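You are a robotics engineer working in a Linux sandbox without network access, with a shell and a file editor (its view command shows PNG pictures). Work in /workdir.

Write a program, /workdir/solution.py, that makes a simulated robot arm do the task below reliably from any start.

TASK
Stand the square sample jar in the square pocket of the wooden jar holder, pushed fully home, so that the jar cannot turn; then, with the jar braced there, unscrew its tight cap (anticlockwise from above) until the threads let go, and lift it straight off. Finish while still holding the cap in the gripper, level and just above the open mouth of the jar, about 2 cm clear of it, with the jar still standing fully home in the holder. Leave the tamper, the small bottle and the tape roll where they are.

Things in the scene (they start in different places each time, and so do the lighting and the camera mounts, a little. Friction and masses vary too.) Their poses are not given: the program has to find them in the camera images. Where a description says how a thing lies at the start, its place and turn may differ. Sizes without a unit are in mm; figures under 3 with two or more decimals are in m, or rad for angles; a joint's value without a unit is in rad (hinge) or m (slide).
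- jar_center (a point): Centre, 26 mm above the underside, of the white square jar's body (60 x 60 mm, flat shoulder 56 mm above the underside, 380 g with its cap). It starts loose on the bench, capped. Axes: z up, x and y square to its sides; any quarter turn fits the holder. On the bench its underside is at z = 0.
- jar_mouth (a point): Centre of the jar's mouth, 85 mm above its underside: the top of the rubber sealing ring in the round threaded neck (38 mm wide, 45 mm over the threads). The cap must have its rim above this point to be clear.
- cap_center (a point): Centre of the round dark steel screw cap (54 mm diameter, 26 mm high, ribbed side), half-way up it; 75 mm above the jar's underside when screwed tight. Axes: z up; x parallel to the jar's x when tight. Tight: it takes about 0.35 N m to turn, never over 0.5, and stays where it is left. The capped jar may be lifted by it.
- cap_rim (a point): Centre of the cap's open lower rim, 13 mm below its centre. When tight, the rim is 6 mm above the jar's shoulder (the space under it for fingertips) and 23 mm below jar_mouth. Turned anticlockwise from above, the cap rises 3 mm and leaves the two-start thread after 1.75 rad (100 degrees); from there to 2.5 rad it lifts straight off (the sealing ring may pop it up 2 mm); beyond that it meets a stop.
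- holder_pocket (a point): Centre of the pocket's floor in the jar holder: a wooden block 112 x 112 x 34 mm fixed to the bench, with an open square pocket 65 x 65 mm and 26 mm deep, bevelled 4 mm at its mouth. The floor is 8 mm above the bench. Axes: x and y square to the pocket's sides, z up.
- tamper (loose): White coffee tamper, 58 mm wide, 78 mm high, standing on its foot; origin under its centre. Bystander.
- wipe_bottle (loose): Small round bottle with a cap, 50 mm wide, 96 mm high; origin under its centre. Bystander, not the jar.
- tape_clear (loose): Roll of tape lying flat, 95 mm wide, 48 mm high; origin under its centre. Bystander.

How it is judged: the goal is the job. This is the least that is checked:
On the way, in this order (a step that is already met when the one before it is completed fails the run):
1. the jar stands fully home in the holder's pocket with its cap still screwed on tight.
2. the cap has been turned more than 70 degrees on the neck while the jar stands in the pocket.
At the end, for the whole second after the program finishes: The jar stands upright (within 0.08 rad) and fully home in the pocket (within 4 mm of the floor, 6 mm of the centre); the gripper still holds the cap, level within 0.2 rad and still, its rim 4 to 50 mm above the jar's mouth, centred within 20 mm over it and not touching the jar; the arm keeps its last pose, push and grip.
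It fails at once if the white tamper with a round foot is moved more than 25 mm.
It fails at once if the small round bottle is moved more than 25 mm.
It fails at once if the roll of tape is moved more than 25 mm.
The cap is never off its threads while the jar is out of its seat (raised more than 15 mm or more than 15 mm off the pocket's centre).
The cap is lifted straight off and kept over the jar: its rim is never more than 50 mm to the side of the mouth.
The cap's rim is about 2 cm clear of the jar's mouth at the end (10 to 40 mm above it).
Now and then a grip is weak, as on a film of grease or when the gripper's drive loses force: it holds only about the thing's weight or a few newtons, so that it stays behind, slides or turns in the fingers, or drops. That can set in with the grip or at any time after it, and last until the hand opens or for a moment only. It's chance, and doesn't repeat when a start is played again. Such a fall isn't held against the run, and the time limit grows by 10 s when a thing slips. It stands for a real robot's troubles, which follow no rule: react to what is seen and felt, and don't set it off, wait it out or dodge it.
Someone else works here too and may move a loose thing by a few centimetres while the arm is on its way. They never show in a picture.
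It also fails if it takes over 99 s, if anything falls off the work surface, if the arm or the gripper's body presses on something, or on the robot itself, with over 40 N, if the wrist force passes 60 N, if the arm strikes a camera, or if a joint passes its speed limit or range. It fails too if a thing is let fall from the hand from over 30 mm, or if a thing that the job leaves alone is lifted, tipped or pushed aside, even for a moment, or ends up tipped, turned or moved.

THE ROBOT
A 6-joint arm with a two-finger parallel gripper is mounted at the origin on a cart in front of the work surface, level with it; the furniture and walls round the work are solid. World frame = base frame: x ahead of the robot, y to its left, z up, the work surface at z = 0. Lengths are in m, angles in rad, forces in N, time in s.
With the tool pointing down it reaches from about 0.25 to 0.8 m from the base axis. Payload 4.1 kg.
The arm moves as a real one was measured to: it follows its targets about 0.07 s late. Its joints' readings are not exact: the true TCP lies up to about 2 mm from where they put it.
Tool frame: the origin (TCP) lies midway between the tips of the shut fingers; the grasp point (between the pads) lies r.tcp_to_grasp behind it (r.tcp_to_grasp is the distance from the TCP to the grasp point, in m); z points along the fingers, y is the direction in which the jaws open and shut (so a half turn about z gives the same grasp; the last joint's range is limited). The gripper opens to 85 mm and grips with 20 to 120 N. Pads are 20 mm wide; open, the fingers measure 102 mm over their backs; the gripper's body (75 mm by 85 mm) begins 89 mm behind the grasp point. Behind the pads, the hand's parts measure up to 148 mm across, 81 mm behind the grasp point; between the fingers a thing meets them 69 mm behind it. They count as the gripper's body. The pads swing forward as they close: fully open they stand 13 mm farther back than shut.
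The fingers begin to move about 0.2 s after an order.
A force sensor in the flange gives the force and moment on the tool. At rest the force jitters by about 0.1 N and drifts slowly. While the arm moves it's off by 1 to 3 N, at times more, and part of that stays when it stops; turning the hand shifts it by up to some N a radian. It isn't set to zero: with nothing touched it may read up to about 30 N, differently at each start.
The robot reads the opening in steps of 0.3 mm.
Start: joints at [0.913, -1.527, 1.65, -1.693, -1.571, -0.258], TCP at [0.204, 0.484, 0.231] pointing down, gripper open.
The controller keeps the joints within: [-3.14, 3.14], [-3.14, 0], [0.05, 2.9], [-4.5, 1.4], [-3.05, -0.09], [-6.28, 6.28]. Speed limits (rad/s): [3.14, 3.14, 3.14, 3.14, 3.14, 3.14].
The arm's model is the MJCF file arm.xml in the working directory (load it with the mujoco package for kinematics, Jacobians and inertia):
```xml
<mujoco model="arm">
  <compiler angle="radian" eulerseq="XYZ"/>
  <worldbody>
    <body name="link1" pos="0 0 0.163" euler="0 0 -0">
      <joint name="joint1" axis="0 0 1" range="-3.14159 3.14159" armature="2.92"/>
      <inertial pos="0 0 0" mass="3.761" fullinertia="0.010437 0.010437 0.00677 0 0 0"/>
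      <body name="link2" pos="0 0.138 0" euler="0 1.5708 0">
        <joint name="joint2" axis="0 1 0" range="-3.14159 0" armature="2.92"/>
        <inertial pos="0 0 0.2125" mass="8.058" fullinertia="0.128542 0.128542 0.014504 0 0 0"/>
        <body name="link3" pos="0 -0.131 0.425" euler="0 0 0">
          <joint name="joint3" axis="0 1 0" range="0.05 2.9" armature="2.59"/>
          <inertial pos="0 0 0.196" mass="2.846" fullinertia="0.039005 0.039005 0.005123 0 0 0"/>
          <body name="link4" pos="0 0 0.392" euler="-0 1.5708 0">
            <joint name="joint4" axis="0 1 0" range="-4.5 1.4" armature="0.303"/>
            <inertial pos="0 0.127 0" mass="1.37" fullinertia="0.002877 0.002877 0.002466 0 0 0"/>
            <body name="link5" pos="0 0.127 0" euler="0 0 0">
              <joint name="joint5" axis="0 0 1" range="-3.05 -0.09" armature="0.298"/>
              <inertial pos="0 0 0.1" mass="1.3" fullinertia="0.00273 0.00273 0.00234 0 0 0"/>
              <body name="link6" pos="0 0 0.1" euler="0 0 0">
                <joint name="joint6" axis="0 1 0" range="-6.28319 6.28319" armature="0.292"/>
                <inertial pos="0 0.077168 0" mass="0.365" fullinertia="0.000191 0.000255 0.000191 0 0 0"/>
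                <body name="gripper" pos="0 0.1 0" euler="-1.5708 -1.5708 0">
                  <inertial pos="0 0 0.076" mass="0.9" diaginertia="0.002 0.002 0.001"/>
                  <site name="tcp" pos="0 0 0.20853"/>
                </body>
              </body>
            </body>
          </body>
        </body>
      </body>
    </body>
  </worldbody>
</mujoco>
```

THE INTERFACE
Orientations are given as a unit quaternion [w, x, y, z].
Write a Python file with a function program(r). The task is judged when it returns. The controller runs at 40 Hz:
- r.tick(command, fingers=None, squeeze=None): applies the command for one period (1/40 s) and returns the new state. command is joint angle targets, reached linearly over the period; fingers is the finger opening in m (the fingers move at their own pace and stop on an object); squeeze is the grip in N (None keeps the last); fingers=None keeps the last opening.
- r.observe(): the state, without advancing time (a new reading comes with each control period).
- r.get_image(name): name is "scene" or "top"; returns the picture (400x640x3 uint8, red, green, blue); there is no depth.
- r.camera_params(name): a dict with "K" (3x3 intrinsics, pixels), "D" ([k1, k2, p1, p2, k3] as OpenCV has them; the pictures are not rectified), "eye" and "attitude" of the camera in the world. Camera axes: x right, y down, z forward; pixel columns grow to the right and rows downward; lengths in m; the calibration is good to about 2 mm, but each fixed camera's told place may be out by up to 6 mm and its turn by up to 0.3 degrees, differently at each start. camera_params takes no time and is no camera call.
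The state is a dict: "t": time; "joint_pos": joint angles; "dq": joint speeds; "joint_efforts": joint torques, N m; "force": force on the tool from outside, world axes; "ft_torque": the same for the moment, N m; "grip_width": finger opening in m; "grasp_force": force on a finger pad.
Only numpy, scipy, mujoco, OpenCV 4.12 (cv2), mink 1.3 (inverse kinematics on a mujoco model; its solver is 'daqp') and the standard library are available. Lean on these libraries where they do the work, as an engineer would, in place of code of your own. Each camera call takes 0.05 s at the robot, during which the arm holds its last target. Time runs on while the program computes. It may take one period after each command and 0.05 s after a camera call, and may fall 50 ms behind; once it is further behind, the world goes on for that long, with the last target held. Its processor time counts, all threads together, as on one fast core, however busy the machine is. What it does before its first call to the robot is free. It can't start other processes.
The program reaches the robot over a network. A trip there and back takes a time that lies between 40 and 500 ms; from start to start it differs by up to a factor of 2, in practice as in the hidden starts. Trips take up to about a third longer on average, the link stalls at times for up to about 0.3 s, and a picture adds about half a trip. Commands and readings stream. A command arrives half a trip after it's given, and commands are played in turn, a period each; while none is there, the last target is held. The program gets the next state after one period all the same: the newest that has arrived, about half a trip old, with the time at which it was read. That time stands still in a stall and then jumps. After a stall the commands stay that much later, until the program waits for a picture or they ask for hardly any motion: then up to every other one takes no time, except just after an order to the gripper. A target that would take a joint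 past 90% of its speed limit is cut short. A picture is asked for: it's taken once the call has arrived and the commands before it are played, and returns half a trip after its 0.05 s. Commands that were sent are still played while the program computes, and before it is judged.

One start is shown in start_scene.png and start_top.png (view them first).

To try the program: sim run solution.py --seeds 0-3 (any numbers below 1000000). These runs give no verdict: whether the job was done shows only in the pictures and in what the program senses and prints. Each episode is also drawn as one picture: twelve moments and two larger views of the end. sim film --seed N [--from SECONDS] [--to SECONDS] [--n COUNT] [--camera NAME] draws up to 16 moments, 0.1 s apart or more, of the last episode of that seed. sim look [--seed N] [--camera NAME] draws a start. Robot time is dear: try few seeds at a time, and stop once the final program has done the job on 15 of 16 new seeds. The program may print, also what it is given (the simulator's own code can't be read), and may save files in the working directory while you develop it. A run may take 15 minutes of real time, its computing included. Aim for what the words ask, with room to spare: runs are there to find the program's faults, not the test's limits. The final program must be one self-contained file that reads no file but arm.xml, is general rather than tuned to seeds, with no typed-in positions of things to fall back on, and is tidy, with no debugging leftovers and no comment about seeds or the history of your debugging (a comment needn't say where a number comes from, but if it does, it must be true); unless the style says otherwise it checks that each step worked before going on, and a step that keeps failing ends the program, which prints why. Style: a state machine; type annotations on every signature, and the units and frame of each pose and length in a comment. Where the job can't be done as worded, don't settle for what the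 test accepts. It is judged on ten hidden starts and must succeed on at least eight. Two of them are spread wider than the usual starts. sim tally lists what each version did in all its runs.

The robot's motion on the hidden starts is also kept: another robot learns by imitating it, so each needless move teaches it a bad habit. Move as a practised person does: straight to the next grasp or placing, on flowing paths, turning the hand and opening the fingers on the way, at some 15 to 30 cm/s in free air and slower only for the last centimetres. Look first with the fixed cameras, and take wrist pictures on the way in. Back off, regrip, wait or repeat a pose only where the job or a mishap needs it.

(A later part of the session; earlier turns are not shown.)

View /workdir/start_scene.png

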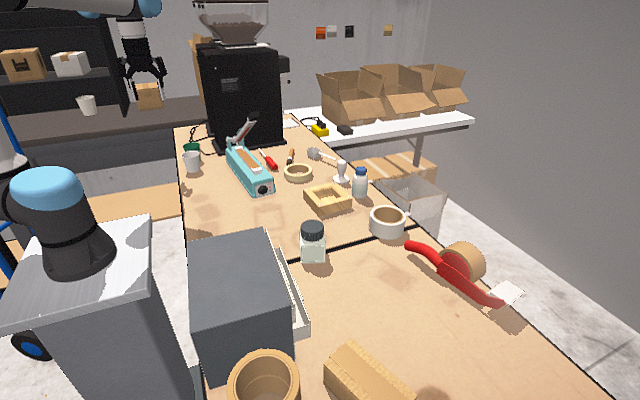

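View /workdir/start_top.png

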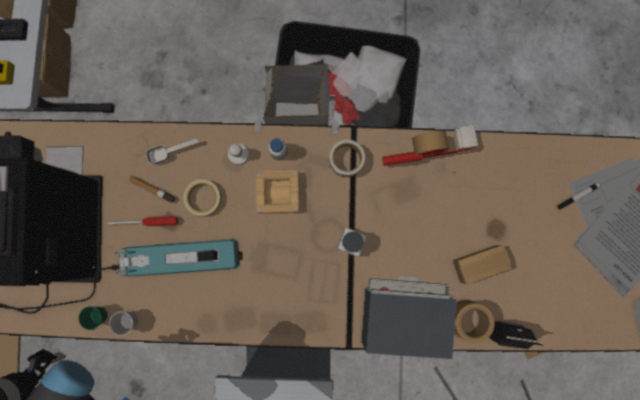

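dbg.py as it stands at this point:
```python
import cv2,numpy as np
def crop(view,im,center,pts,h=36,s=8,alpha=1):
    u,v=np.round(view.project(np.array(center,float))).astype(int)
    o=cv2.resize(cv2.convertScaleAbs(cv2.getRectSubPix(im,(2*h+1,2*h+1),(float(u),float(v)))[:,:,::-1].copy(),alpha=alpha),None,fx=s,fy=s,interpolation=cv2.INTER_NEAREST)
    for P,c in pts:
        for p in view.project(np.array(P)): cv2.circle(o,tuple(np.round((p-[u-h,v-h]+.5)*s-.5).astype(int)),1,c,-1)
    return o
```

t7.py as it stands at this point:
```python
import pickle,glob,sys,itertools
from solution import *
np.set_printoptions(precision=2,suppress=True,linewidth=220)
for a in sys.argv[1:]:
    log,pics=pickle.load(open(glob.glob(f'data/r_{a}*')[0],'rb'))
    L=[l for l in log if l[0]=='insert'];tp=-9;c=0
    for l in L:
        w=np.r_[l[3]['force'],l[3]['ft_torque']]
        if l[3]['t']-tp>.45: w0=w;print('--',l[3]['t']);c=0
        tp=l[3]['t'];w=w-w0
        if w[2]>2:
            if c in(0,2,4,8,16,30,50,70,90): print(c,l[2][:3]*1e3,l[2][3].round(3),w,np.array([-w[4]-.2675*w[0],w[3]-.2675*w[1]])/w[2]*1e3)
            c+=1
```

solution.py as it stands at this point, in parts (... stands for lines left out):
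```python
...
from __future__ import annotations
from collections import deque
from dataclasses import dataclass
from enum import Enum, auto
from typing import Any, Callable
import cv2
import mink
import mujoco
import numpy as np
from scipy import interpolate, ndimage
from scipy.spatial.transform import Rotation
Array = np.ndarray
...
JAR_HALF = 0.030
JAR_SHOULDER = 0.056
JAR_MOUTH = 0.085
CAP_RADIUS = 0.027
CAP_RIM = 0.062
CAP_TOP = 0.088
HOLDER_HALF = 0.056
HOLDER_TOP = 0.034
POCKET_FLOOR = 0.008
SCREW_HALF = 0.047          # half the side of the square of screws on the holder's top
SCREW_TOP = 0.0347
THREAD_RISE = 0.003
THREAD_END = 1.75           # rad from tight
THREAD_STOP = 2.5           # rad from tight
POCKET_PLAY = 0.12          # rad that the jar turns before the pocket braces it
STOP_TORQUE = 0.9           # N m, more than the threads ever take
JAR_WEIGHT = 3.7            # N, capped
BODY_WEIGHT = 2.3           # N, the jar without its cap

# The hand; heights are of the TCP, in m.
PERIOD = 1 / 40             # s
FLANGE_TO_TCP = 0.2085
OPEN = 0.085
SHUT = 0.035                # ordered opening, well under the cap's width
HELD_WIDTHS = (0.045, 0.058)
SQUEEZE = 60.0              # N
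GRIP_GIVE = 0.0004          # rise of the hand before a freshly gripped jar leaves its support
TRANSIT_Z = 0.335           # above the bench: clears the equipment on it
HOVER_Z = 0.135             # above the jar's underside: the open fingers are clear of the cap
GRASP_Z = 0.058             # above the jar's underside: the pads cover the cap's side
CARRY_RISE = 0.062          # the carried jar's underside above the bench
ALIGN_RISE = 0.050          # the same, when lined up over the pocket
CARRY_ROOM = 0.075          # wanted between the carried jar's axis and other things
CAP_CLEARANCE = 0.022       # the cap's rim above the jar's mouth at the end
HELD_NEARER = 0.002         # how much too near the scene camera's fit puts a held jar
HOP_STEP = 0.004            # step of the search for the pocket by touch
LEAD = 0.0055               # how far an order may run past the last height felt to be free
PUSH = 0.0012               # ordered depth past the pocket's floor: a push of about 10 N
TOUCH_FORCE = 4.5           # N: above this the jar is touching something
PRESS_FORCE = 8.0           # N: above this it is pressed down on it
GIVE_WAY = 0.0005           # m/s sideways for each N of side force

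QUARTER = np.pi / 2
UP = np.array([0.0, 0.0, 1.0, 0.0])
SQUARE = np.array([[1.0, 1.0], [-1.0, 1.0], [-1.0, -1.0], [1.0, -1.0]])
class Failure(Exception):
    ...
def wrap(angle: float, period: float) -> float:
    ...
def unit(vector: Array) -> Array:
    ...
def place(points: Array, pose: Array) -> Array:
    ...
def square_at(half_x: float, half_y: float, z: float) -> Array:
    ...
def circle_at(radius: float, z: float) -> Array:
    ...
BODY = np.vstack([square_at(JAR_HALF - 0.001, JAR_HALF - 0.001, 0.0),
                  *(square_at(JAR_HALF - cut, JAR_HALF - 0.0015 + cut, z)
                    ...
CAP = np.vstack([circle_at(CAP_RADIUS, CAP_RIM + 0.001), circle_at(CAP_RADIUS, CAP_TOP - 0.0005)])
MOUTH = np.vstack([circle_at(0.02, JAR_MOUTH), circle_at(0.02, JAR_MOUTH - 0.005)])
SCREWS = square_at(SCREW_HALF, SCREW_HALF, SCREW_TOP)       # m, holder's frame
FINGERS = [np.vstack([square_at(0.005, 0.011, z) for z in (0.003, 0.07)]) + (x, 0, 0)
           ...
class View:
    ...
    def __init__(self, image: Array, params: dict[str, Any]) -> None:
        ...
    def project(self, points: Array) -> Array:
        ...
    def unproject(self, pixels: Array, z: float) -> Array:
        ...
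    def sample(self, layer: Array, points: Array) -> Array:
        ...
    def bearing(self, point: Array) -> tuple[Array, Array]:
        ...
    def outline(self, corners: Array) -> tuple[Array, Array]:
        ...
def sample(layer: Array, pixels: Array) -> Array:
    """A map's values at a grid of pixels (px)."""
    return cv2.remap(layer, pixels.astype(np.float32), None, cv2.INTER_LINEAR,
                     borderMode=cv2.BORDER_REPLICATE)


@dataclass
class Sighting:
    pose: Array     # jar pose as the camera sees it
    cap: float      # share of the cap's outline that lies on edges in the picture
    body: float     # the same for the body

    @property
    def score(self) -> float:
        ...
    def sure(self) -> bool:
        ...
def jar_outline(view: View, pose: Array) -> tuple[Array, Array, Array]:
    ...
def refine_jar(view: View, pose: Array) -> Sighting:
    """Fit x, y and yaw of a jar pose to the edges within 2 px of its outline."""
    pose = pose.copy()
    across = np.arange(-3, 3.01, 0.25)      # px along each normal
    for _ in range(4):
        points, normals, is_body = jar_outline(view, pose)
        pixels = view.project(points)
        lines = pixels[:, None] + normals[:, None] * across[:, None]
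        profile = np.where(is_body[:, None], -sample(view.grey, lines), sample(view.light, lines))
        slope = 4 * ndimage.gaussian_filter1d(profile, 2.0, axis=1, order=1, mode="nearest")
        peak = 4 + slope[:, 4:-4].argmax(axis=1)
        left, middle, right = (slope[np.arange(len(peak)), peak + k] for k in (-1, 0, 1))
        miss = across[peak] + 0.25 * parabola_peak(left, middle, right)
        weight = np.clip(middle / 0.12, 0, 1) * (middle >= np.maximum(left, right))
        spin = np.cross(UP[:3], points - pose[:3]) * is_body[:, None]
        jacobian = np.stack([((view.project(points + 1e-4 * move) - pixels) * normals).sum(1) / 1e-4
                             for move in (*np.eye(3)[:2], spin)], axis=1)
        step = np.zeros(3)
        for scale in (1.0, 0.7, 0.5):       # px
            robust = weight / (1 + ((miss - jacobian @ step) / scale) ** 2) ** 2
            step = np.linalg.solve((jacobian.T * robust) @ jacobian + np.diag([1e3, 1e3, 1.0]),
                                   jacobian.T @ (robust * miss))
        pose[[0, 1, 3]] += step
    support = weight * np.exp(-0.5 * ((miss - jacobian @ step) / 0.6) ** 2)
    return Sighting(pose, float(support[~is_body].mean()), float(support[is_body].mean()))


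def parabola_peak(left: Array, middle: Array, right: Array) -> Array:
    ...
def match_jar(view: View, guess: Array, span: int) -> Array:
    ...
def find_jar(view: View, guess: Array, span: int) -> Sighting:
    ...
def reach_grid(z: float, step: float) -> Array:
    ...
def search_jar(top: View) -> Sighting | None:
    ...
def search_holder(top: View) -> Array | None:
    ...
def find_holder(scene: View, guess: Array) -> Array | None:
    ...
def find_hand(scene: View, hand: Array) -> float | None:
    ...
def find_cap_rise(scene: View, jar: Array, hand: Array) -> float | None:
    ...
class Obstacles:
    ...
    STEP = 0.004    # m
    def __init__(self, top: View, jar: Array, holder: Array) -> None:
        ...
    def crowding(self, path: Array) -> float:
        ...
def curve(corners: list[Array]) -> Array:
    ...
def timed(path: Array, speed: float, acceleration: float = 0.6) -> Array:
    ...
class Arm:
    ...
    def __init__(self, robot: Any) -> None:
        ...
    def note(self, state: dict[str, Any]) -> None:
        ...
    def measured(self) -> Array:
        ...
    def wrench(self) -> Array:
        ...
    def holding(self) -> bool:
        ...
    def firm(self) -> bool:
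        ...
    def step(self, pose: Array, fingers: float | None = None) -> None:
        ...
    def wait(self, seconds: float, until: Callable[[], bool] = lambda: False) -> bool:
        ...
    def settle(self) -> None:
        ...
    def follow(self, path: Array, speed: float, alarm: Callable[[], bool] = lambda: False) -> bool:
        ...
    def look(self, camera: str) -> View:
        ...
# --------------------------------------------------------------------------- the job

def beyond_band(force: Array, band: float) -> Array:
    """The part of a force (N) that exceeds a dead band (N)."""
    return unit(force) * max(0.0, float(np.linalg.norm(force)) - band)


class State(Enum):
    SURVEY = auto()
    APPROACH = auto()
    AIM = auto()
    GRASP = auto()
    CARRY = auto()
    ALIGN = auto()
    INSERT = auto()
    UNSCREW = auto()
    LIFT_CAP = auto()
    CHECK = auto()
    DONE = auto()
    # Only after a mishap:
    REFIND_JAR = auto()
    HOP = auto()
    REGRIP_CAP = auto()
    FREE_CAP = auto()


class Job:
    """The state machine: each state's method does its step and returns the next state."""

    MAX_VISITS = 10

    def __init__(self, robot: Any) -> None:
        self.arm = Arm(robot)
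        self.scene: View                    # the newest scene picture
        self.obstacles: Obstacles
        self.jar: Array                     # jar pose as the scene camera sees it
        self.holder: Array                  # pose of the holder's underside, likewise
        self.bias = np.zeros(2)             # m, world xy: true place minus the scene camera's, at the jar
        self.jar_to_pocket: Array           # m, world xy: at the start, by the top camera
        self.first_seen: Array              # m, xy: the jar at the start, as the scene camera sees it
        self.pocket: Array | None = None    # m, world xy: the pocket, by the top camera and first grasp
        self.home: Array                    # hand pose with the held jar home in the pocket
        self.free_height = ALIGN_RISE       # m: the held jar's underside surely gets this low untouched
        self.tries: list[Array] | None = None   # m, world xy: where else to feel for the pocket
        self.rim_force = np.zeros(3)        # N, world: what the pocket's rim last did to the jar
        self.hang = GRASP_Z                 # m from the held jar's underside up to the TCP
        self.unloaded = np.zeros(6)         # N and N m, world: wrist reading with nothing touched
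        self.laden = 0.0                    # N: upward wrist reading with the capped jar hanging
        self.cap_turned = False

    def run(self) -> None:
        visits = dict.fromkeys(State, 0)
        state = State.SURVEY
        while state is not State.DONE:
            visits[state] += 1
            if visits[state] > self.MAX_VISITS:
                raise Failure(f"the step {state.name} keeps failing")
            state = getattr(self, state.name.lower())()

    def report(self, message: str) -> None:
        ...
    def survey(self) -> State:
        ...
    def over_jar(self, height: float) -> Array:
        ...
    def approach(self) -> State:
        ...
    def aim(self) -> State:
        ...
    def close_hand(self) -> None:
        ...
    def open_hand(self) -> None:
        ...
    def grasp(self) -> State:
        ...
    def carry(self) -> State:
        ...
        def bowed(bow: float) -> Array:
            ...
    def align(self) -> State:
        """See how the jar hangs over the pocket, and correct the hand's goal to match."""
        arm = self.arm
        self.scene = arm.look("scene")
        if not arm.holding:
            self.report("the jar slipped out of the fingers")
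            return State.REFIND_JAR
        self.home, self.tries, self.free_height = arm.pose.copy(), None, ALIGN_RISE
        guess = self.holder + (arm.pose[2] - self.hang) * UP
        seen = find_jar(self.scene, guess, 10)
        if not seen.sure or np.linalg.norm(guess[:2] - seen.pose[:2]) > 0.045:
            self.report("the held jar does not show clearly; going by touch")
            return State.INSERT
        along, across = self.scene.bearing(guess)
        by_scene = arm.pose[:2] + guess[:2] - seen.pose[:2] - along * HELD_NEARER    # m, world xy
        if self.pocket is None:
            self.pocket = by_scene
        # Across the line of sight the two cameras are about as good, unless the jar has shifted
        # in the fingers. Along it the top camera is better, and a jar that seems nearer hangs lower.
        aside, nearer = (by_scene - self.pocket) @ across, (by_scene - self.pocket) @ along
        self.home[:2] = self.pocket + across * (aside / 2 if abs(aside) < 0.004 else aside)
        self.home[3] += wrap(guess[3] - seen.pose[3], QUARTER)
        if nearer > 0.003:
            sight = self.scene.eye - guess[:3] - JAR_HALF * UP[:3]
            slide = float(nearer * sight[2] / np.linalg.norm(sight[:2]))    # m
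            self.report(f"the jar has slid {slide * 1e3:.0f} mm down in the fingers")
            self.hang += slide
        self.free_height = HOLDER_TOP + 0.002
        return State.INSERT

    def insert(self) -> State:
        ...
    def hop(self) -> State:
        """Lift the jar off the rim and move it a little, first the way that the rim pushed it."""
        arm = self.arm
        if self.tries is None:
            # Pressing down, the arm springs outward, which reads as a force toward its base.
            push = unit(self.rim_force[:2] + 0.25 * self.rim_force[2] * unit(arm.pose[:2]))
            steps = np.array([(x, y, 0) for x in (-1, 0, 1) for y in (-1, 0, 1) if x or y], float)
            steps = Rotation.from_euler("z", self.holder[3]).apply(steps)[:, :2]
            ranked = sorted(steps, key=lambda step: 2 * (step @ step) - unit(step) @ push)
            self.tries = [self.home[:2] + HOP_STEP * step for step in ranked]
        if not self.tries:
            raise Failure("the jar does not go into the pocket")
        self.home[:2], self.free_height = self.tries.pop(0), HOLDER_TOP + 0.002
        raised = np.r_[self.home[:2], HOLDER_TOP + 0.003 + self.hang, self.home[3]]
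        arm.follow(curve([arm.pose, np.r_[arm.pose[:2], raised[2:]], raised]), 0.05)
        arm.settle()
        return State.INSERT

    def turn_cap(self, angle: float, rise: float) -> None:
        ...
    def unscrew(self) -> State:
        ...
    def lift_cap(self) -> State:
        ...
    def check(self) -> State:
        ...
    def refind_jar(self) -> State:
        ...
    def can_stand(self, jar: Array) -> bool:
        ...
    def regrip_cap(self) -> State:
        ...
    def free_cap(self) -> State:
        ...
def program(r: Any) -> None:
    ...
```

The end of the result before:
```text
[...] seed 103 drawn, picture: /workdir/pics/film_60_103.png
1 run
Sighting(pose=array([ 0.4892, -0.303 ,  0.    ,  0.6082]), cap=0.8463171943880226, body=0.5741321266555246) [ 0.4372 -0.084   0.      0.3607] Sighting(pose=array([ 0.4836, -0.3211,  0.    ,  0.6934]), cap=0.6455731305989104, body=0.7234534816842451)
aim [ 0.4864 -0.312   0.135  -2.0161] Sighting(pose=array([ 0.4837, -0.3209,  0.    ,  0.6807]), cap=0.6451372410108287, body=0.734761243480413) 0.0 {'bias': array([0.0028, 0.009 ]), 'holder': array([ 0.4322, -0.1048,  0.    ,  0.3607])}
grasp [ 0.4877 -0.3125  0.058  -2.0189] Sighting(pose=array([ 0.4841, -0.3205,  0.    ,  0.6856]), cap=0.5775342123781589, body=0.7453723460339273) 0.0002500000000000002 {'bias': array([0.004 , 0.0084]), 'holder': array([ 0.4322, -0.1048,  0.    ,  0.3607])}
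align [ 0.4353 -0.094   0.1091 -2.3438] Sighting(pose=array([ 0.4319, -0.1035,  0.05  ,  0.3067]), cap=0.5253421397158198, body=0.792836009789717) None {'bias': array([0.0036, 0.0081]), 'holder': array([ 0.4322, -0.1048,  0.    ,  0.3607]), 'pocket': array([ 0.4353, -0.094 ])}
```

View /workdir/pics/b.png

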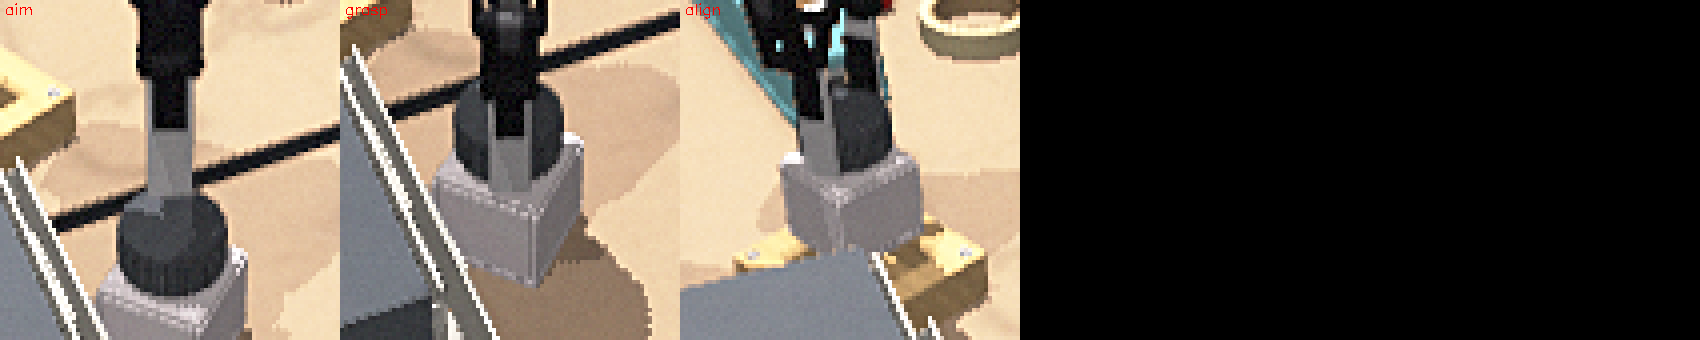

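```bash
cd /workdir; cat > ov.py <<'E'
import pickle,sys,glob
from solution import *
from dbg import crop
log,pics=pickle.load(open(glob.glob(f'data/r_{sys.argv[1]}*')[0],'rb'))
T=View(*pics[0][2:4]);S=View(*pics[1][2:4]);J=search_jar(T);H=search_holder(T);Js=find_jar(S,J.pose,9)
def sq(h,z): 
    c=SQUARE*h;t=np.linspace(0,1,20)[:,None]
    return np.vstack([np.c_[c[i]*(1-t)+c[(i+1)%4]*t,np.full(20,z)] for i in range(4)])
hp=lambda H:(place(np.vstack([sq(.056,.034),sq(.0325,.03),SCREWS]),H),(255,0,0))
jp=lambda V,p:(jar_outline(V,p)[0],(0,0,255))
Hs=pics[2][5]['holder']
L=[crop(T,pics[0][2],J.pose[:3]+[0,0,.05],[jp(T,J.pose)],alpha=1.4),crop(T,pics[0][2],H[:3],[hp(H)],alpha=1.4),crop(S,pics[1][2],Js.pose[:3]+[0,0,.04],[jp(S,Js.pose)]),crop(S,pics[1][2],Hs[:3]+[0,0,.03],[hp(Hs)])]
for tag,n,im,p,pose,v in pics[3:5]:
    S=View(im,p);g=v['jar'] if tag!='align' else v['holder']+(pose[2]-v['hang'])*UP
    s=find_jar(S,g,10);L.append(crop(S,im,s.pose[:3]+[0,0,.04],[jp(S,s.pose)]))
cv2.imwrite('pics/b.png',np.vstack([np.hstack(L[:3]),np.hstack(L[3:6])]))
E
python ov.py 23944.931; python t7.py 23944.931 | grep -v '^[0248] ' 
```

View /workdir/pics/b.png

```text
-- 11.4583
-- 14.0667
-- 16.1917
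-- 18.5833
-- 20.6333
-- 22.825
-- 24.95
-- 27.15
-- 29.225
```

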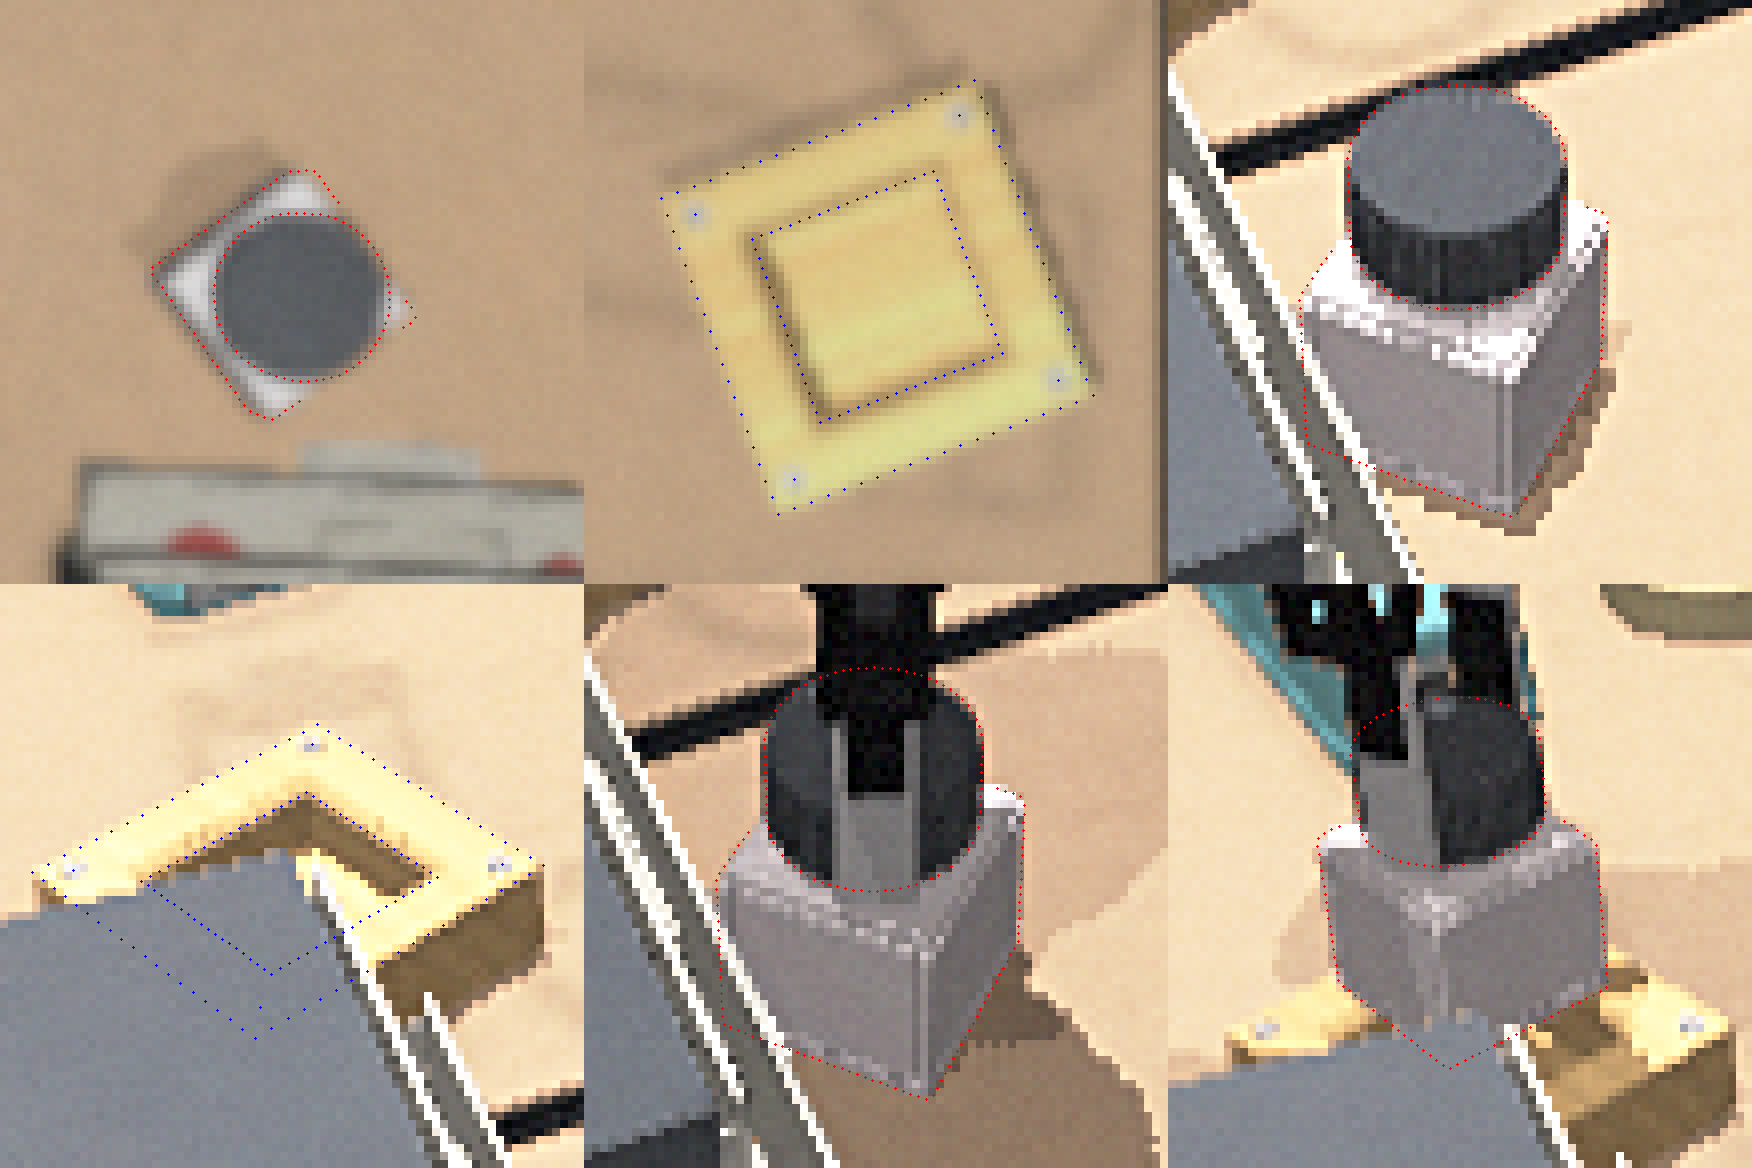

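```bash
cd /workdir; python - <<'E'
s=open('solution.py').read()
def rep(a,b,n=1):
    global s
    assert s.count(a)==n,(a,s.count(a)); s=s.replace(a,b)
rep("    body: float     # the same for the body\n","    body: float     # the same for the body\n    doubt: float    # rad, standard error of the yaw\n")
rep('''            step = np.linalg.solve((jacobian.T * robust) @ jacobian + np.diag([1e3, 1e3, 1.0]),
                                   jacobian.T @ (robust * miss))
''','''            information = (jacobian.T * robust) @ jacobian + np.diag([1e3, 1e3, 1.0])
            step = np.linalg.solve(information, jacobian.T @ (robust * miss))
''')
rep("float(support[is_body].mean()))","float(support[is_body].mean()),\n                    0.5 * float(np.sqrt(np.linalg.inv(information)[2, 2])))")
open('solution.py','w').write(s)
E
cat > t9.py <<'E'
import pickle,glob
from solution import *
for f in sorted(glob.glob('data/r_*')):
    log,pics=pickle.load(open(f,'rb'));o=[];seen=set()
    for tag,n,im,p,pose,v in pics:
        if tag in seen or tag not in('grasp','align'):continue
        seen.add(tag);S=View(im,p)
        g=v['jar'] if tag!='align' else v['holder']+(pose[2]-v['hang'])*UP
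        s=find_jar(S,g,10);a,b=S.bearing(g);m=(g-s.pose)[:2]*1e3
        o.append(f"{tag} sd {np.degrees(s.doubt):.2f} dyaw {np.degrees(wrap(g[3]-s.pose[3],QUARTER)):5.1f} q {s.body:.2f}"+(f" al {m@a:4.1f} ac {m@b:4.1f} at {g[:2].round(2)}" if tag=='align' else ''))
    print(f[7:16],*o)
E
python t9.py
```

```text
22620.436 grasp sd 0.78 dyaw   0.0 q 0.94 align sd 1.13 dyaw  -0.3 q 0.83 al  1.4 ac -0.2 at [ 0.53 -0.02]
22620.559 grasp sd 0.58 dyaw  -0.2 q 0.93 align sd 0.61 dyaw   1.3 q 0.95 al  1.3 ac  1.6 at [ 0.5  -0.13]
22624.077 grasp sd 0.35 dyaw  -0.3 q 0.93 align sd 0.62 dyaw  -1.3 q 0.94 al  3.5 ac -0.8 at [0.59 0.05]
22624.863 grasp sd 0.49 dyaw  -0.1 q 0.87 align sd 0.82 dyaw   0.3 q 0.92 al  6.1 ac -1.5 at [ 0.58 -0.03]
22764.598 grasp sd 0.57 dyaw  -0.4 q 0.94 align sd 0.73 dyaw   0.9 q 0.82 al -2.3 ac -1.5 at [ 0.44 -0.02]
22983.074 grasp sd 0.70 dyaw   0.6 q 0.93 align sd 0.65 dyaw  -0.0 q 0.94 al  1.0 ac  0.9 at [ 0.62 -0.1 ]
22984.752 grasp sd 0.37 dyaw  -0.2 q 0.89 align sd 0.72 dyaw  11.3 q 0.92 al  3.6 ac  0.0 at [ 0.62 -0.07]
22985.240 grasp sd 0.63 dyaw   0.0 q 0.95 align sd 1.02 dyaw   1.2 q 0.78 al  0.6 ac  0.3 at [ 0.47 -0.13]
22987.034 grasp sd 0.50 dyaw  -0.2 q 0.94 align sd 0.84 dyaw   2.1 q 0.74 al -1.9 ac -0.1 at [ 0.43 -0.09]
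23014.254 grasp sd 0.58 dyaw  -0.7 q 0.96 align sd 0.69 dyaw   0.0 q 0.96 al  1.2 ac -0.1 at [ 0.51 -0.11]
23026.280 grasp sd 0.49 dyaw  10.6 q 0.92 align sd 0.76 dyaw   0.9 q 0.85 al -0.7 ac  1.4 at [ 0.48 -0.18]
23195.291 grasp sd 0.50 dyaw   0.1 q 0.90 align sd 1.29 dyaw   0.0 q 0.86 al  1.9 ac  2.5 at [ 0.63 -0.01]
23200.939 grasp sd 0.40 dyaw  -0.2 q 0.91 align sd 0.75 dyaw   1.7 q 0.92 al  2.0 ac  0.1 at [ 0.58 -0.06]
23215.023 grasp sd 0.46 dyaw   0.5 q 0.96 align sd 0.85 dyaw   0.8 q 0.90 al  1.1 ac -0.3 at [ 0.59 -0.07]
23221.706 grasp sd 0.44 dyaw  -0.6 q 0.95 align sd 0.64 dyaw  -8.5 q 0.96 al  6.6 ac  0.6 at [ 0.59 -0.02]
23386.940 grasp sd 0.72 dyaw   0.3 q 0.90 align sd 0.56 dyaw   2.5 q 0.93 al  1.7 ac -0.3 at [ 0.55 -0.09]
23389.302 grasp sd 0.44 dyaw  -0.6 q 0.95 align sd 0.58 dyaw  -0.2 q 0.91 al  2.4 ac  0.5 at [ 0.59 -0.02]
23394.105 grasp sd 0.51 dyaw   0.1 q 0.93 align sd 0.65 dyaw  -0.5 q 0.97 al  2.1 ac  0.5 at [ 0.58 -0.12]
23397.235 grasp sd 0.50 dyaw  -0.0 q 0.90 align sd 1.33 dyaw   0.6 q 0.85 al  2.6 ac  2.7 at [ 0.63 -0.01]
23411.463 grasp sd 0.40 dyaw   0.0 q 0.92 align sd 0.74 dyaw   1.6 q 0.93 al  1.4 ac  0.1 at [ 0.58 -0.06]
23450.867 grasp sd 0.42 dyaw  -0.3 q 0.96 align sd 0.80 dyaw   0.2 q 0.87 al  1.8 ac -0.1 at [ 0.6  -0.06]
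23451.064 grasp sd 0.33 dyaw  -0.0 q 0.94 align sd 0.63 dyaw   1.5 q 0.91 al  0.5 ac -0.7 at [ 0.59 -0.08]
23452.861 grasp sd 0.46 dyaw  -0.1 q 0.92 align sd 0.72 dyaw  -0.5 q 0.85 al  3.9 ac  0.2 at [ 0.54 -0.02]
23593.101 grasp sd 0.39 dyaw   1.9 q 0.96 align sd 0.53 dyaw   0.9 q 0.95 al  1.0 ac  0.5 at [ 0.56 -0.06]
23594.438 grasp sd 0.40 dyaw   0.2 q 0.91 align sd 0.75 dyaw   1.4 q 0.93 al  1.5 ac  0.1 at [ 0.58 -0.06]
23596.588 grasp sd 0.40 dyaw  -0.0 q 0.91 align sd 0.75 dyaw   0.2 q 0.94 al  1.3 ac  2.5 at [ 0.54 -0.01]
23610.065 grasp sd 0.43 dyaw  -0.5 q 0.95 align sd 0.57 dyaw  -0.3 q 0.92 al  2.5 ac  0.5 at [ 0.59 -0.02]
23944.931 grasp sd 0.55 dyaw  -0.3 q 0.75 align sd 0.89 dyaw   3.1 q 0.79 al -1.3 ac  0.6 at [ 0.43 -0.1 ]
```

```bash
cd /workdir; python - <<'E'
s=open('solution.py').read()
def rep(a,b,n=1):
    global s
    assert s.count(a)==n,(a,s.count(a)); s=s.replace(a,b)
rep("HOP_STEP = 0.004            # step of the search for the pocket by touch\n","")
rep("POCKET_PLAY = ","POCKET_GAP = 0.0025         # between the centred jar and each wall of the pocket\nPOCKET_PLAY = ")
rep('''class State(Enum):''','''def search_pattern(yaw: float, push: Array, count: int = 16) -> list[Array]:
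    """Changes of hand pose with which to feel for a pocket (yaw in rad) after meeting its rim.
    Each one suits the most of the likely errors that those before it have not ruled out; errors
    toward push (a level unit vector, world) count as likelier."""
    errors = np.mgrid[-8:9, -8:9, 0:1, -6:7].reshape(4, -1).T * (0.001, 0.001, 0, 0.02)    # pocket's axes
    likelihood = (1 + ((errors / (0.002, 0.002, 1, 0.04)) ** 2).sum(axis=1) / 4) ** -3.5
    changes = np.c_[Rotation.from_euler("z", yaw).apply(errors[:, :3]), errors[:, 3]]
    likelihood *= np.exp(0.7 * np.tanh(changes[:, :2] @ push / 0.003))

    options = np.flatnonzero((np.abs(errors) < (0.0065, 0.0065, 1, 0.09)).all(axis=1))
    left = np.abs(errors[options, None] - errors).astype(np.float32)
    fits = left[..., :2].max(axis=2) + JAR_HALF * left[..., 3] < 0.9 * POCKET_GAP
    pattern, choice = [], len(options) // 2     # the middle option, no change, has been tried
    for _ in range(count):
        likelihood[fits[choice]] *= 0.05
        choice = int((fits @ likelihood).argmax())
        pattern.append(changes[options[choice]])
    return pattern


class State(Enum):''')
a=s.index("            steps = np.array([(x, y, 0)");b=s.index("        arm.follow(curve([arm.pose, np.r_[arm.pose[:2], raised")
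s=s[:a]+'''            self.tries = [self.home + change for change in search_pattern(self.holder[3], push)]
        if not self.tries:
            raise Failure("the jar does not go into the pocket")
        self.home, self.free_height = self.tries.pop(0), HOLDER_TOP + 0.002
        raised = np.r_[self.home[:2], HOLDER_TOP + 0.003 + self.hang, self.home[3]]
'''+s[b:]
rep("np.r_[arm.pose[:2], raised[2:]], raised]","np.r_[arm.pose[:2], raised[2], arm.pose[3]], raised]")
rep("# m, world xy: where else to feel for the pocket","# hand poses still to try in feeling for the pocket")
rep("    MAX_VISITS = 10\n\n","")
rep('''            if visits[state] > self.MAX_VISITS:''','''            if visits[state] > (24 if state in (State.INSERT, State.HOP) else 6):''')
open('solution.py','w').write(s)
E
python - <<'E'
from solution import *
import time
t=time.process_time();p=search_pattern(0,np.array([1.,0]));print(time.process_time()-t);print((np.array(p)*[1e3,1e3,0,57.3]).round(1))
E
(cat solution.py inj2.py; echo BEVEL=False; cat wrap.py) > dev.py; (sim run dev.py --seeds 103 >o1 & sim run dev.py --seeds 0 > o3 & sim run dev.py --seeds 7-9 > o2; wait); cat o1 o3 o2 | grep -v -e drawn -e peaks -e data/
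```

```text
0.6936192400000001
[[ 2.   0.   0.  -1.1]
 [ 1.   3.   0.   0. ]
 [ 1.  -3.   0.   0. ]
 [ 2.   0.   0.   3.4]
 [-2.   0.   0.   1.1]
 [-1.  -1.   0.  -3.4]
 [ 5.   0.   0.   0. ]
 [-2.   3.   0.   0. ]
 [ 4.  -3.   0.   0. ]
 [ 4.   3.   0.   0. ]
 [ 2.   0.   0.  -3.4]
 [-2.  -3.   0.   1.1]
 [ 0.   1.   0.   4.6]
 [-1.   2.   0.  -4.6]
 [ 1.  -4.   0.   4.6]
 [ 2.  -3.   0.  -4.6]]
seed 103: stopped at 25.33 s: the program stopped with an error, or used up its computing time (25.33 s, 0.34 s of it while the program computed)
  printed:
    Traceback (most recent call last):
      File "/workdir/dev.py", line 1016, in program
        try: _program(rec)
             ~~~~~~~~^^^^^
      File "/workdir/dev.py", line 953, in program
        Job(r).run()
        ~~~~~~~~~~^^
      File "/workdir/dev.py", line 582, in run
        state = getattr(self, state.name.lower())()
      File "/workdir/dev.py", line 1001, in g
        return f(self)
      File "/workdir/dev.py", line 974, in _u
        gs=self.holder+(self.above[2]-self._hang)*UP;s=find_jar(self.scene,gs,10)
                        ^^^^^^^^^^
    AttributeError: 'Job' object has no attribute 'above'
1 run
seed 0: stopped at 23.77 s: the program stopped with an error, or used up its computing time (23.77 s, 0.29 s of it while the program computed)
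  printed:
    Traceback (most recent call last):
      File "/workdir/dev.py", line 1016, in program
        try: _program(rec)
             ~~~~~~~~^^^^^
      File "/workdir/dev.py", line 953, in program
        Job(r).run()
        ~~~~~~~~~~^^
      File "/workdir/dev.py", line 582, in run
        state = getattr(self, state.name.lower())()
      File "/workdir/dev.py", line 1001, in g
        return f(self)
      File "/workdir/dev.py", line 974, in _u
        gs=self.holder+(self.above[2]-self._hang)*UP;s=find_jar(self.scene,gs,10)
                        ^^^^^^^^^^
    AttributeError: 'Job' object has no attribute 'above'
1 run
seed 7: stopped at 22.69 s: the program stopped with an error, or used up its computing time (22.69 s, 0.28 s of it while the program computed)
  printed:
    Traceback (most recent call last):
      File "/workdir/dev.py", line 1016, in program
        try: _program(rec)
             ~~~~~~~~^^^^^
      File "/workdir/dev.py", line 953, in program
        Job(r).run()
        ~~~~~~~~~~^^
      File "/workdir/dev.py", line 582, in run
        state = getattr(self, state.name.lower())()
      File "/workdir/dev.py", line 1001, in g
        return f(self)
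      File "/workdir/dev.py", line 974, in _u
        gs=self.holder+(self.above[2]-self._hang)*UP;s=find_jar(self.scene,gs,10)
                        ^^^^^^^^^^
    AttributeError: 'Job' object has no attribute 'above'
seed 8: stopped at 22.77 s: the program stopped with an error, or used up its computing time (22.77 s, 0.27 s of it while the program computed)
  printed:
    Traceback (most recent call last):
      File "/workdir/dev.py", line 1016, in program
        try: _program(rec)
             ~~~~~~~~^^^^^
      File "/workdir/dev.py", line 953, in program
        Job(r).run()
        ~~~~~~~~~~^^
      File "/workdir/dev.py", line 582, in run
        state = getattr(self, state.name.lower())()
      File "/workdir/dev.py", line 1001, in g
        return f(self)
      File "/workdir/dev.py", line 974, in _u
        gs=self.holder+(self.above[2]-self._hang)*UP;s=find_jar(self.scene,gs,10)
                        ^^^^^^^^^^
    AttributeError: 'Job' object has no attribute 'above'
seed 9: stopped at 22.58 s: the program stopped with an error, or used up its computing time (22.58 s, 0.28 s of it while the program computed)
  printed:
    Traceback (most recent call last):
      File "/workdir/dev.py", line 1016, in program
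        try: _program(rec)
             ~~~~~~~~^^^^^
      File "/workdir/dev.py", line 953, in program
        Job(r).run()
        ~~~~~~~~~~^^
      File "/workdir/dev.py", line 582, in run
        state = getattr(self, state.name.lower())()
      File "/workdir/dev.py", line 1001, in g
        return f(self)
      File "/workdir/dev.py", line 974, in _u
        gs=self.holder+(self.above[2]-self._hang)*UP;s=find_jar(self.scene,gs,10)
                        ^^^^^^^^^^
    AttributeError: 'Job' object has no attribute 'above'
3 run
```

```bash
cd /workdir; cat > t10.py <<'E'
import pickle,glob,itertools
from solution import *
np.set_printoptions(precision=1,suppress=True,linewidth=220)
for f in sorted(glob.glob('data/r_*'))[-5:]:
    log,pics=pickle.load(open(f,'rb'))
    tag,n,im,p,pose,v=[x for x in pics if x[0]=='align'][0];S=View(im,p)
    U=[l for l in log if l[0]=='unscrew'];C=np.array([l[1] for l in U]);P=np.array([l[2] for l in U]);W=np.array([l[3]['ft_torque'] for l in U])
    k0=np.flatnonzero(np.abs(C[:,:2]-C[0,:2]).max(1)>1e-4)[0];c=C[k0-1];c0=P[k0];D=P-c0;W=W-W[k0];e=np.zeros(2);gaps=[]
    for k in range(2):
        a=v['holder'][3]+k*QUARTER;u=np.array([np.cos(a),np.sin(a)]);x=[]
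        for s in(1,-1):
            sig=(W[:,1]*u[0]-W[:,0]*u[1])*s;d=D[:,:2]@u*s;off=np.abs(D[:,:2]@[u[1],-u[0]])
            i=[i for i in range(k0,len(U)) if sig[i]>.1 and off[i]<.0005 and C[i,:2]@u*s-c[:2]@u*s>.0005][0];x.append(d[i-1])
        e+=u*(x[0]-x[1])/2;gaps.append(sum(x)*1e3)
    true=c[:2]+e;al,ac=S.bearing(v['holder']);A=np.array([al,ac])*1e3
    gs=v['holder']+(pose[2]-v['hang'])*UP;s=find_jar(S,gs,10);P1=pose[:2];P2=P1+(gs-s.pose)[:2]-al*.002
    print(f[7:16],gs[:2]*1e3,'P1',A@(P1-true),'P2',A@(P2-true),'gaps',np.array(gaps),'pic yaw',np.degrees(wrap(gs[3]-s.pose[3],QUARTER)).round(1),'used',np.degrees(c[3]-pose[3]).round(1),[t for t,_ in itertools.groupby(l[0] for l in log)].count('hop'))
E
python t10.py
```

```text
24075.391 [443.2 -19.1] P1 [ 2.7 -0.2] P2 [-1.5 -1.6] gaps [4.4 4.9] pic yaw 0.8 used 0.8 0
24079.481 [ 482.2 -177.7] P1 [1.3 0.2] P2 [-1.1  1.3] gaps [4.7 4.9] pic yaw 0.9 used 0.9 0
24080.541 [433.4 -91.5] P1 [1.8 0.4] P2 [-2.1  0.3] gaps [3.6 5.1] pic yaw 1.9 used 1.9 0
24080.771 [ 432.2 -104.8] P1 [-0.1  0.7] P2 [-3.2  1.3] gaps [3.1 1.1] pic yaw 2.9 used 2.9 0
24080.967 [ 467.1 -129.5] P1 [-0.3 -0.1] P2 [-1.7  0.3] gaps [3.9 4.7] pic yaw 1.2 used 1.2 0
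```

```bash
cd /workdir; python - <<'E'
s=open('solution.py').read()
def rep(a,b,n=1):
    global s
    assert s.count(a)==n,(a,s.count(a)); s=s.replace(a,b)
rep("    doubt: float    # rad, standard error of the yaw\n","")
rep('''            information = (jacobian.T * robust) @ jacobian + np.diag([1e3, 1e3, 1.0])
            step = np.linalg.solve(information, jacobian.T @ (robust * miss))
''','''            step = np.linalg.solve((jacobian.T * robust) @ jacobian + np.diag([1e3, 1e3, 1.0]),
                                   jacobian.T @ (robust * miss))
''')
rep("float(support[is_body].mean()),\n                    0.5 * float(np.sqrt(np.linalg.inv(information)[2, 2])))","float(support[is_body].mean()))")
a=s.index("        # Across the line of sight the two");b=s.index("            sight = self.scene.eye")
s=s[:a]+'''        # A small disagreement with the earlier pictures is noise, and is split; a large one
        # means that the jar has shifted in the fingers. One that seems nearer hangs lower.
        aside, nearer = (by_scene - self.pocket) @ across, (by_scene - self.pocket) @ along     # m
        twist = wrap(guess[3] - seen.pose[3], QUARTER)
        self.home[:2] = self.pocket + across * (aside / 2 if abs(aside) < 0.004 else aside)
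        self.home[3] += twist / 2 if abs(twist) < 0.085 else twist
        if nearer < 0.003:
            self.home[:2] += along * 0.4 * max(nearer, -0.005)
        else:
'''+s[b:]
a=s.index("    errors = np.mgrid[-8:9");b=s.index("class State(Enum)")
s=s[:a]+'''    # Errors (m, m, m, rad) in the pocket's axes, on a grid.
    errors = np.moveaxis(np.mgrid[-8:9, -8:9, 0:1, -6:7], 0, -1) * (0.001, 0.001, 0, 0.02)
    changes = errors.copy()
    changes[..., :2] = errors[..., :2] @ Rotation.from_euler("z", yaw).as_matrix()[:2, :2].T
    likelihood = (1 + ((errors / (0.002, 0.002, 1, 0.04)) ** 2).sum(-1) / 4) ** -3.5
    likelihood *= np.exp(0.7 * np.tanh(changes[..., :2] @ push / 0.003))

    def goes_in(left: Array) -> Array:
        """Whether the jar enters with these errors left."""
        return np.abs(left[..., :2]).max(-1) + JAR_HALF * np.abs(left[..., 3]) < 0.9 * POCKET_GAP

    kernel = goes_in(errors)[6:-6, 6:-6].astype(float)
    tried, pattern = np.zeros(4), []
    for _ in range(count):
        likelihood[goes_in(errors - tried)] *= 0.05
        chance = ndimage.correlate(likelihood, kernel, mode="constant")
        best = np.unravel_index(chance.argmax(), chance.shape)
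        tried = errors[best]
        pattern.append(changes[best])
    return pattern


'''+s[b:]
open('solution.py','w').write(s)
E
python - <<'E'
from solution import *
import time
t=time.process_time();p=search_pattern(0.3,np.array([1.,0]));print(time.process_time()-t);print((np.array(p)*[1e3,1e3,0,57.3]).round(1)[:8])
E
cat >> inj.py <<'E'
_al2=Job.align
def _c(self):
    r=_al2(self)
    if _once('yaw'): self.home+=[.001,.001,0,.075]
    return r
Job.align=_c
E
t(){ (cat solution.py; sed "s/@M@/$1/" inj.py; cat wrap.py) > dev_$2.py; echo "== $1"; sim run dev_$2.py --seeds $2 | grep -v -e '1 run' -e drawn; }
t none 103 > o1 & t yaw 22 > o2 & t rim 23 > o3 ; wait; cat o1 o2 o3
```

```text
0.00837560000000015
[[ 1.9  0.6  0.  -1.1]
 [ 1.8 -2.6  0.   0. ]
 [-0.6  1.9  0.   1.1]
 [-1.6 -1.5  0.  -1.1]
 [ 2.9  0.9  0.   3.4]
 [ 2.   3.8  0.   0. ]
 [-0.7 -1.3  0.   4.6]
 [ 4.4 -0.7  0.   0. ]]
== none
seed 103: ran (23.32 s, 0.38 s of it while the program computed)
  peaks (forces smoothed over 0.04 s; joint_speed as a share of its limit): {'wrist_N': 10.75, 'joint_speed': 0.45}
  printed:
     20.5 s: the cap is -8 mm off its height
     21.7 s: the cap is off and held 27 mm above the jar's mouth
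    data/r_24162.634.pkl survey@0.0 approach@1.2 aim@5.6 grasp@7.3 carry@8.7 align@10.7 insert@11.4 unscrew@15.7 lift_cap@18.1 check@19.7 check@20.9
== yaw
seed 22: ran (40.35 s, 0.38 s of it while the program computed)
  peaks (forces smoothed over 0.04 s; joint_speed as a share of its limit): {'wrist_N': 28.84, 'joint_speed': 0.45}
  printed:
     12.6 s: the jar has met the pocket's rim
     14.7 s: the jar has met the pocket's rim
     16.7 s: the jar has met the pocket's rim
     18.7 s: the jar has met the pocket's rim
     20.9 s: the jar has met the pocket's rim
     23.0 s: the jar has met the pocket's rim
     25.2 s: the jar has met the pocket's rim
     27.5 s: the jar has met the pocket's rim
     29.5 s: the jar has met the pocket's rim
     38.8 s: the cap is off and held 19 mm above the jar's mouth
    data/r_24195.143.pkl survey@0.0 approach@1.1 aim@5.5 grasp@7.4 carry@8.7 align@10.6 insert@11.3 hop@12.7 insert@13.8 hop@14.8 insert@15.9 hop@16.9 insert@17.9 hop@18.9 insert@19.9 hop@21.0 insert@22.2 hop@23.1 insert@24.4 hop@25.3 insert@26.6 hop@27.6 insert@28.7 hop@29.6 insert@30.8 unscrew@34.3 lift_cap@36.6 check@38.0
== rim
seed 23: ran (28.55 s, 0.34 s of it while the program computed)
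  peaks (forces smoothed over 0.04 s; joint_speed as a share of its limit): {'wrist_N': 21.52, 'joint_speed': 0.45}
  printed:
     12.8 s: the jar has met the pocket's rim
     15.0 s: the jar has met the pocket's rim
     17.1 s: the jar has met the pocket's rim
     26.9 s: the cap is off and held 20 mm above the jar's mouth
    data/r_24174.077.pkl survey@0.0 approach@1.3 aim@5.5 grasp@7.3 carry@8.9 align@10.7 insert@11.5 hop@12.8 insert@14.1 hop@15.2 insert@16.3 hop@17.3 insert@18.5 unscrew@22.2 lift_cap@24.6 check@26.1
```

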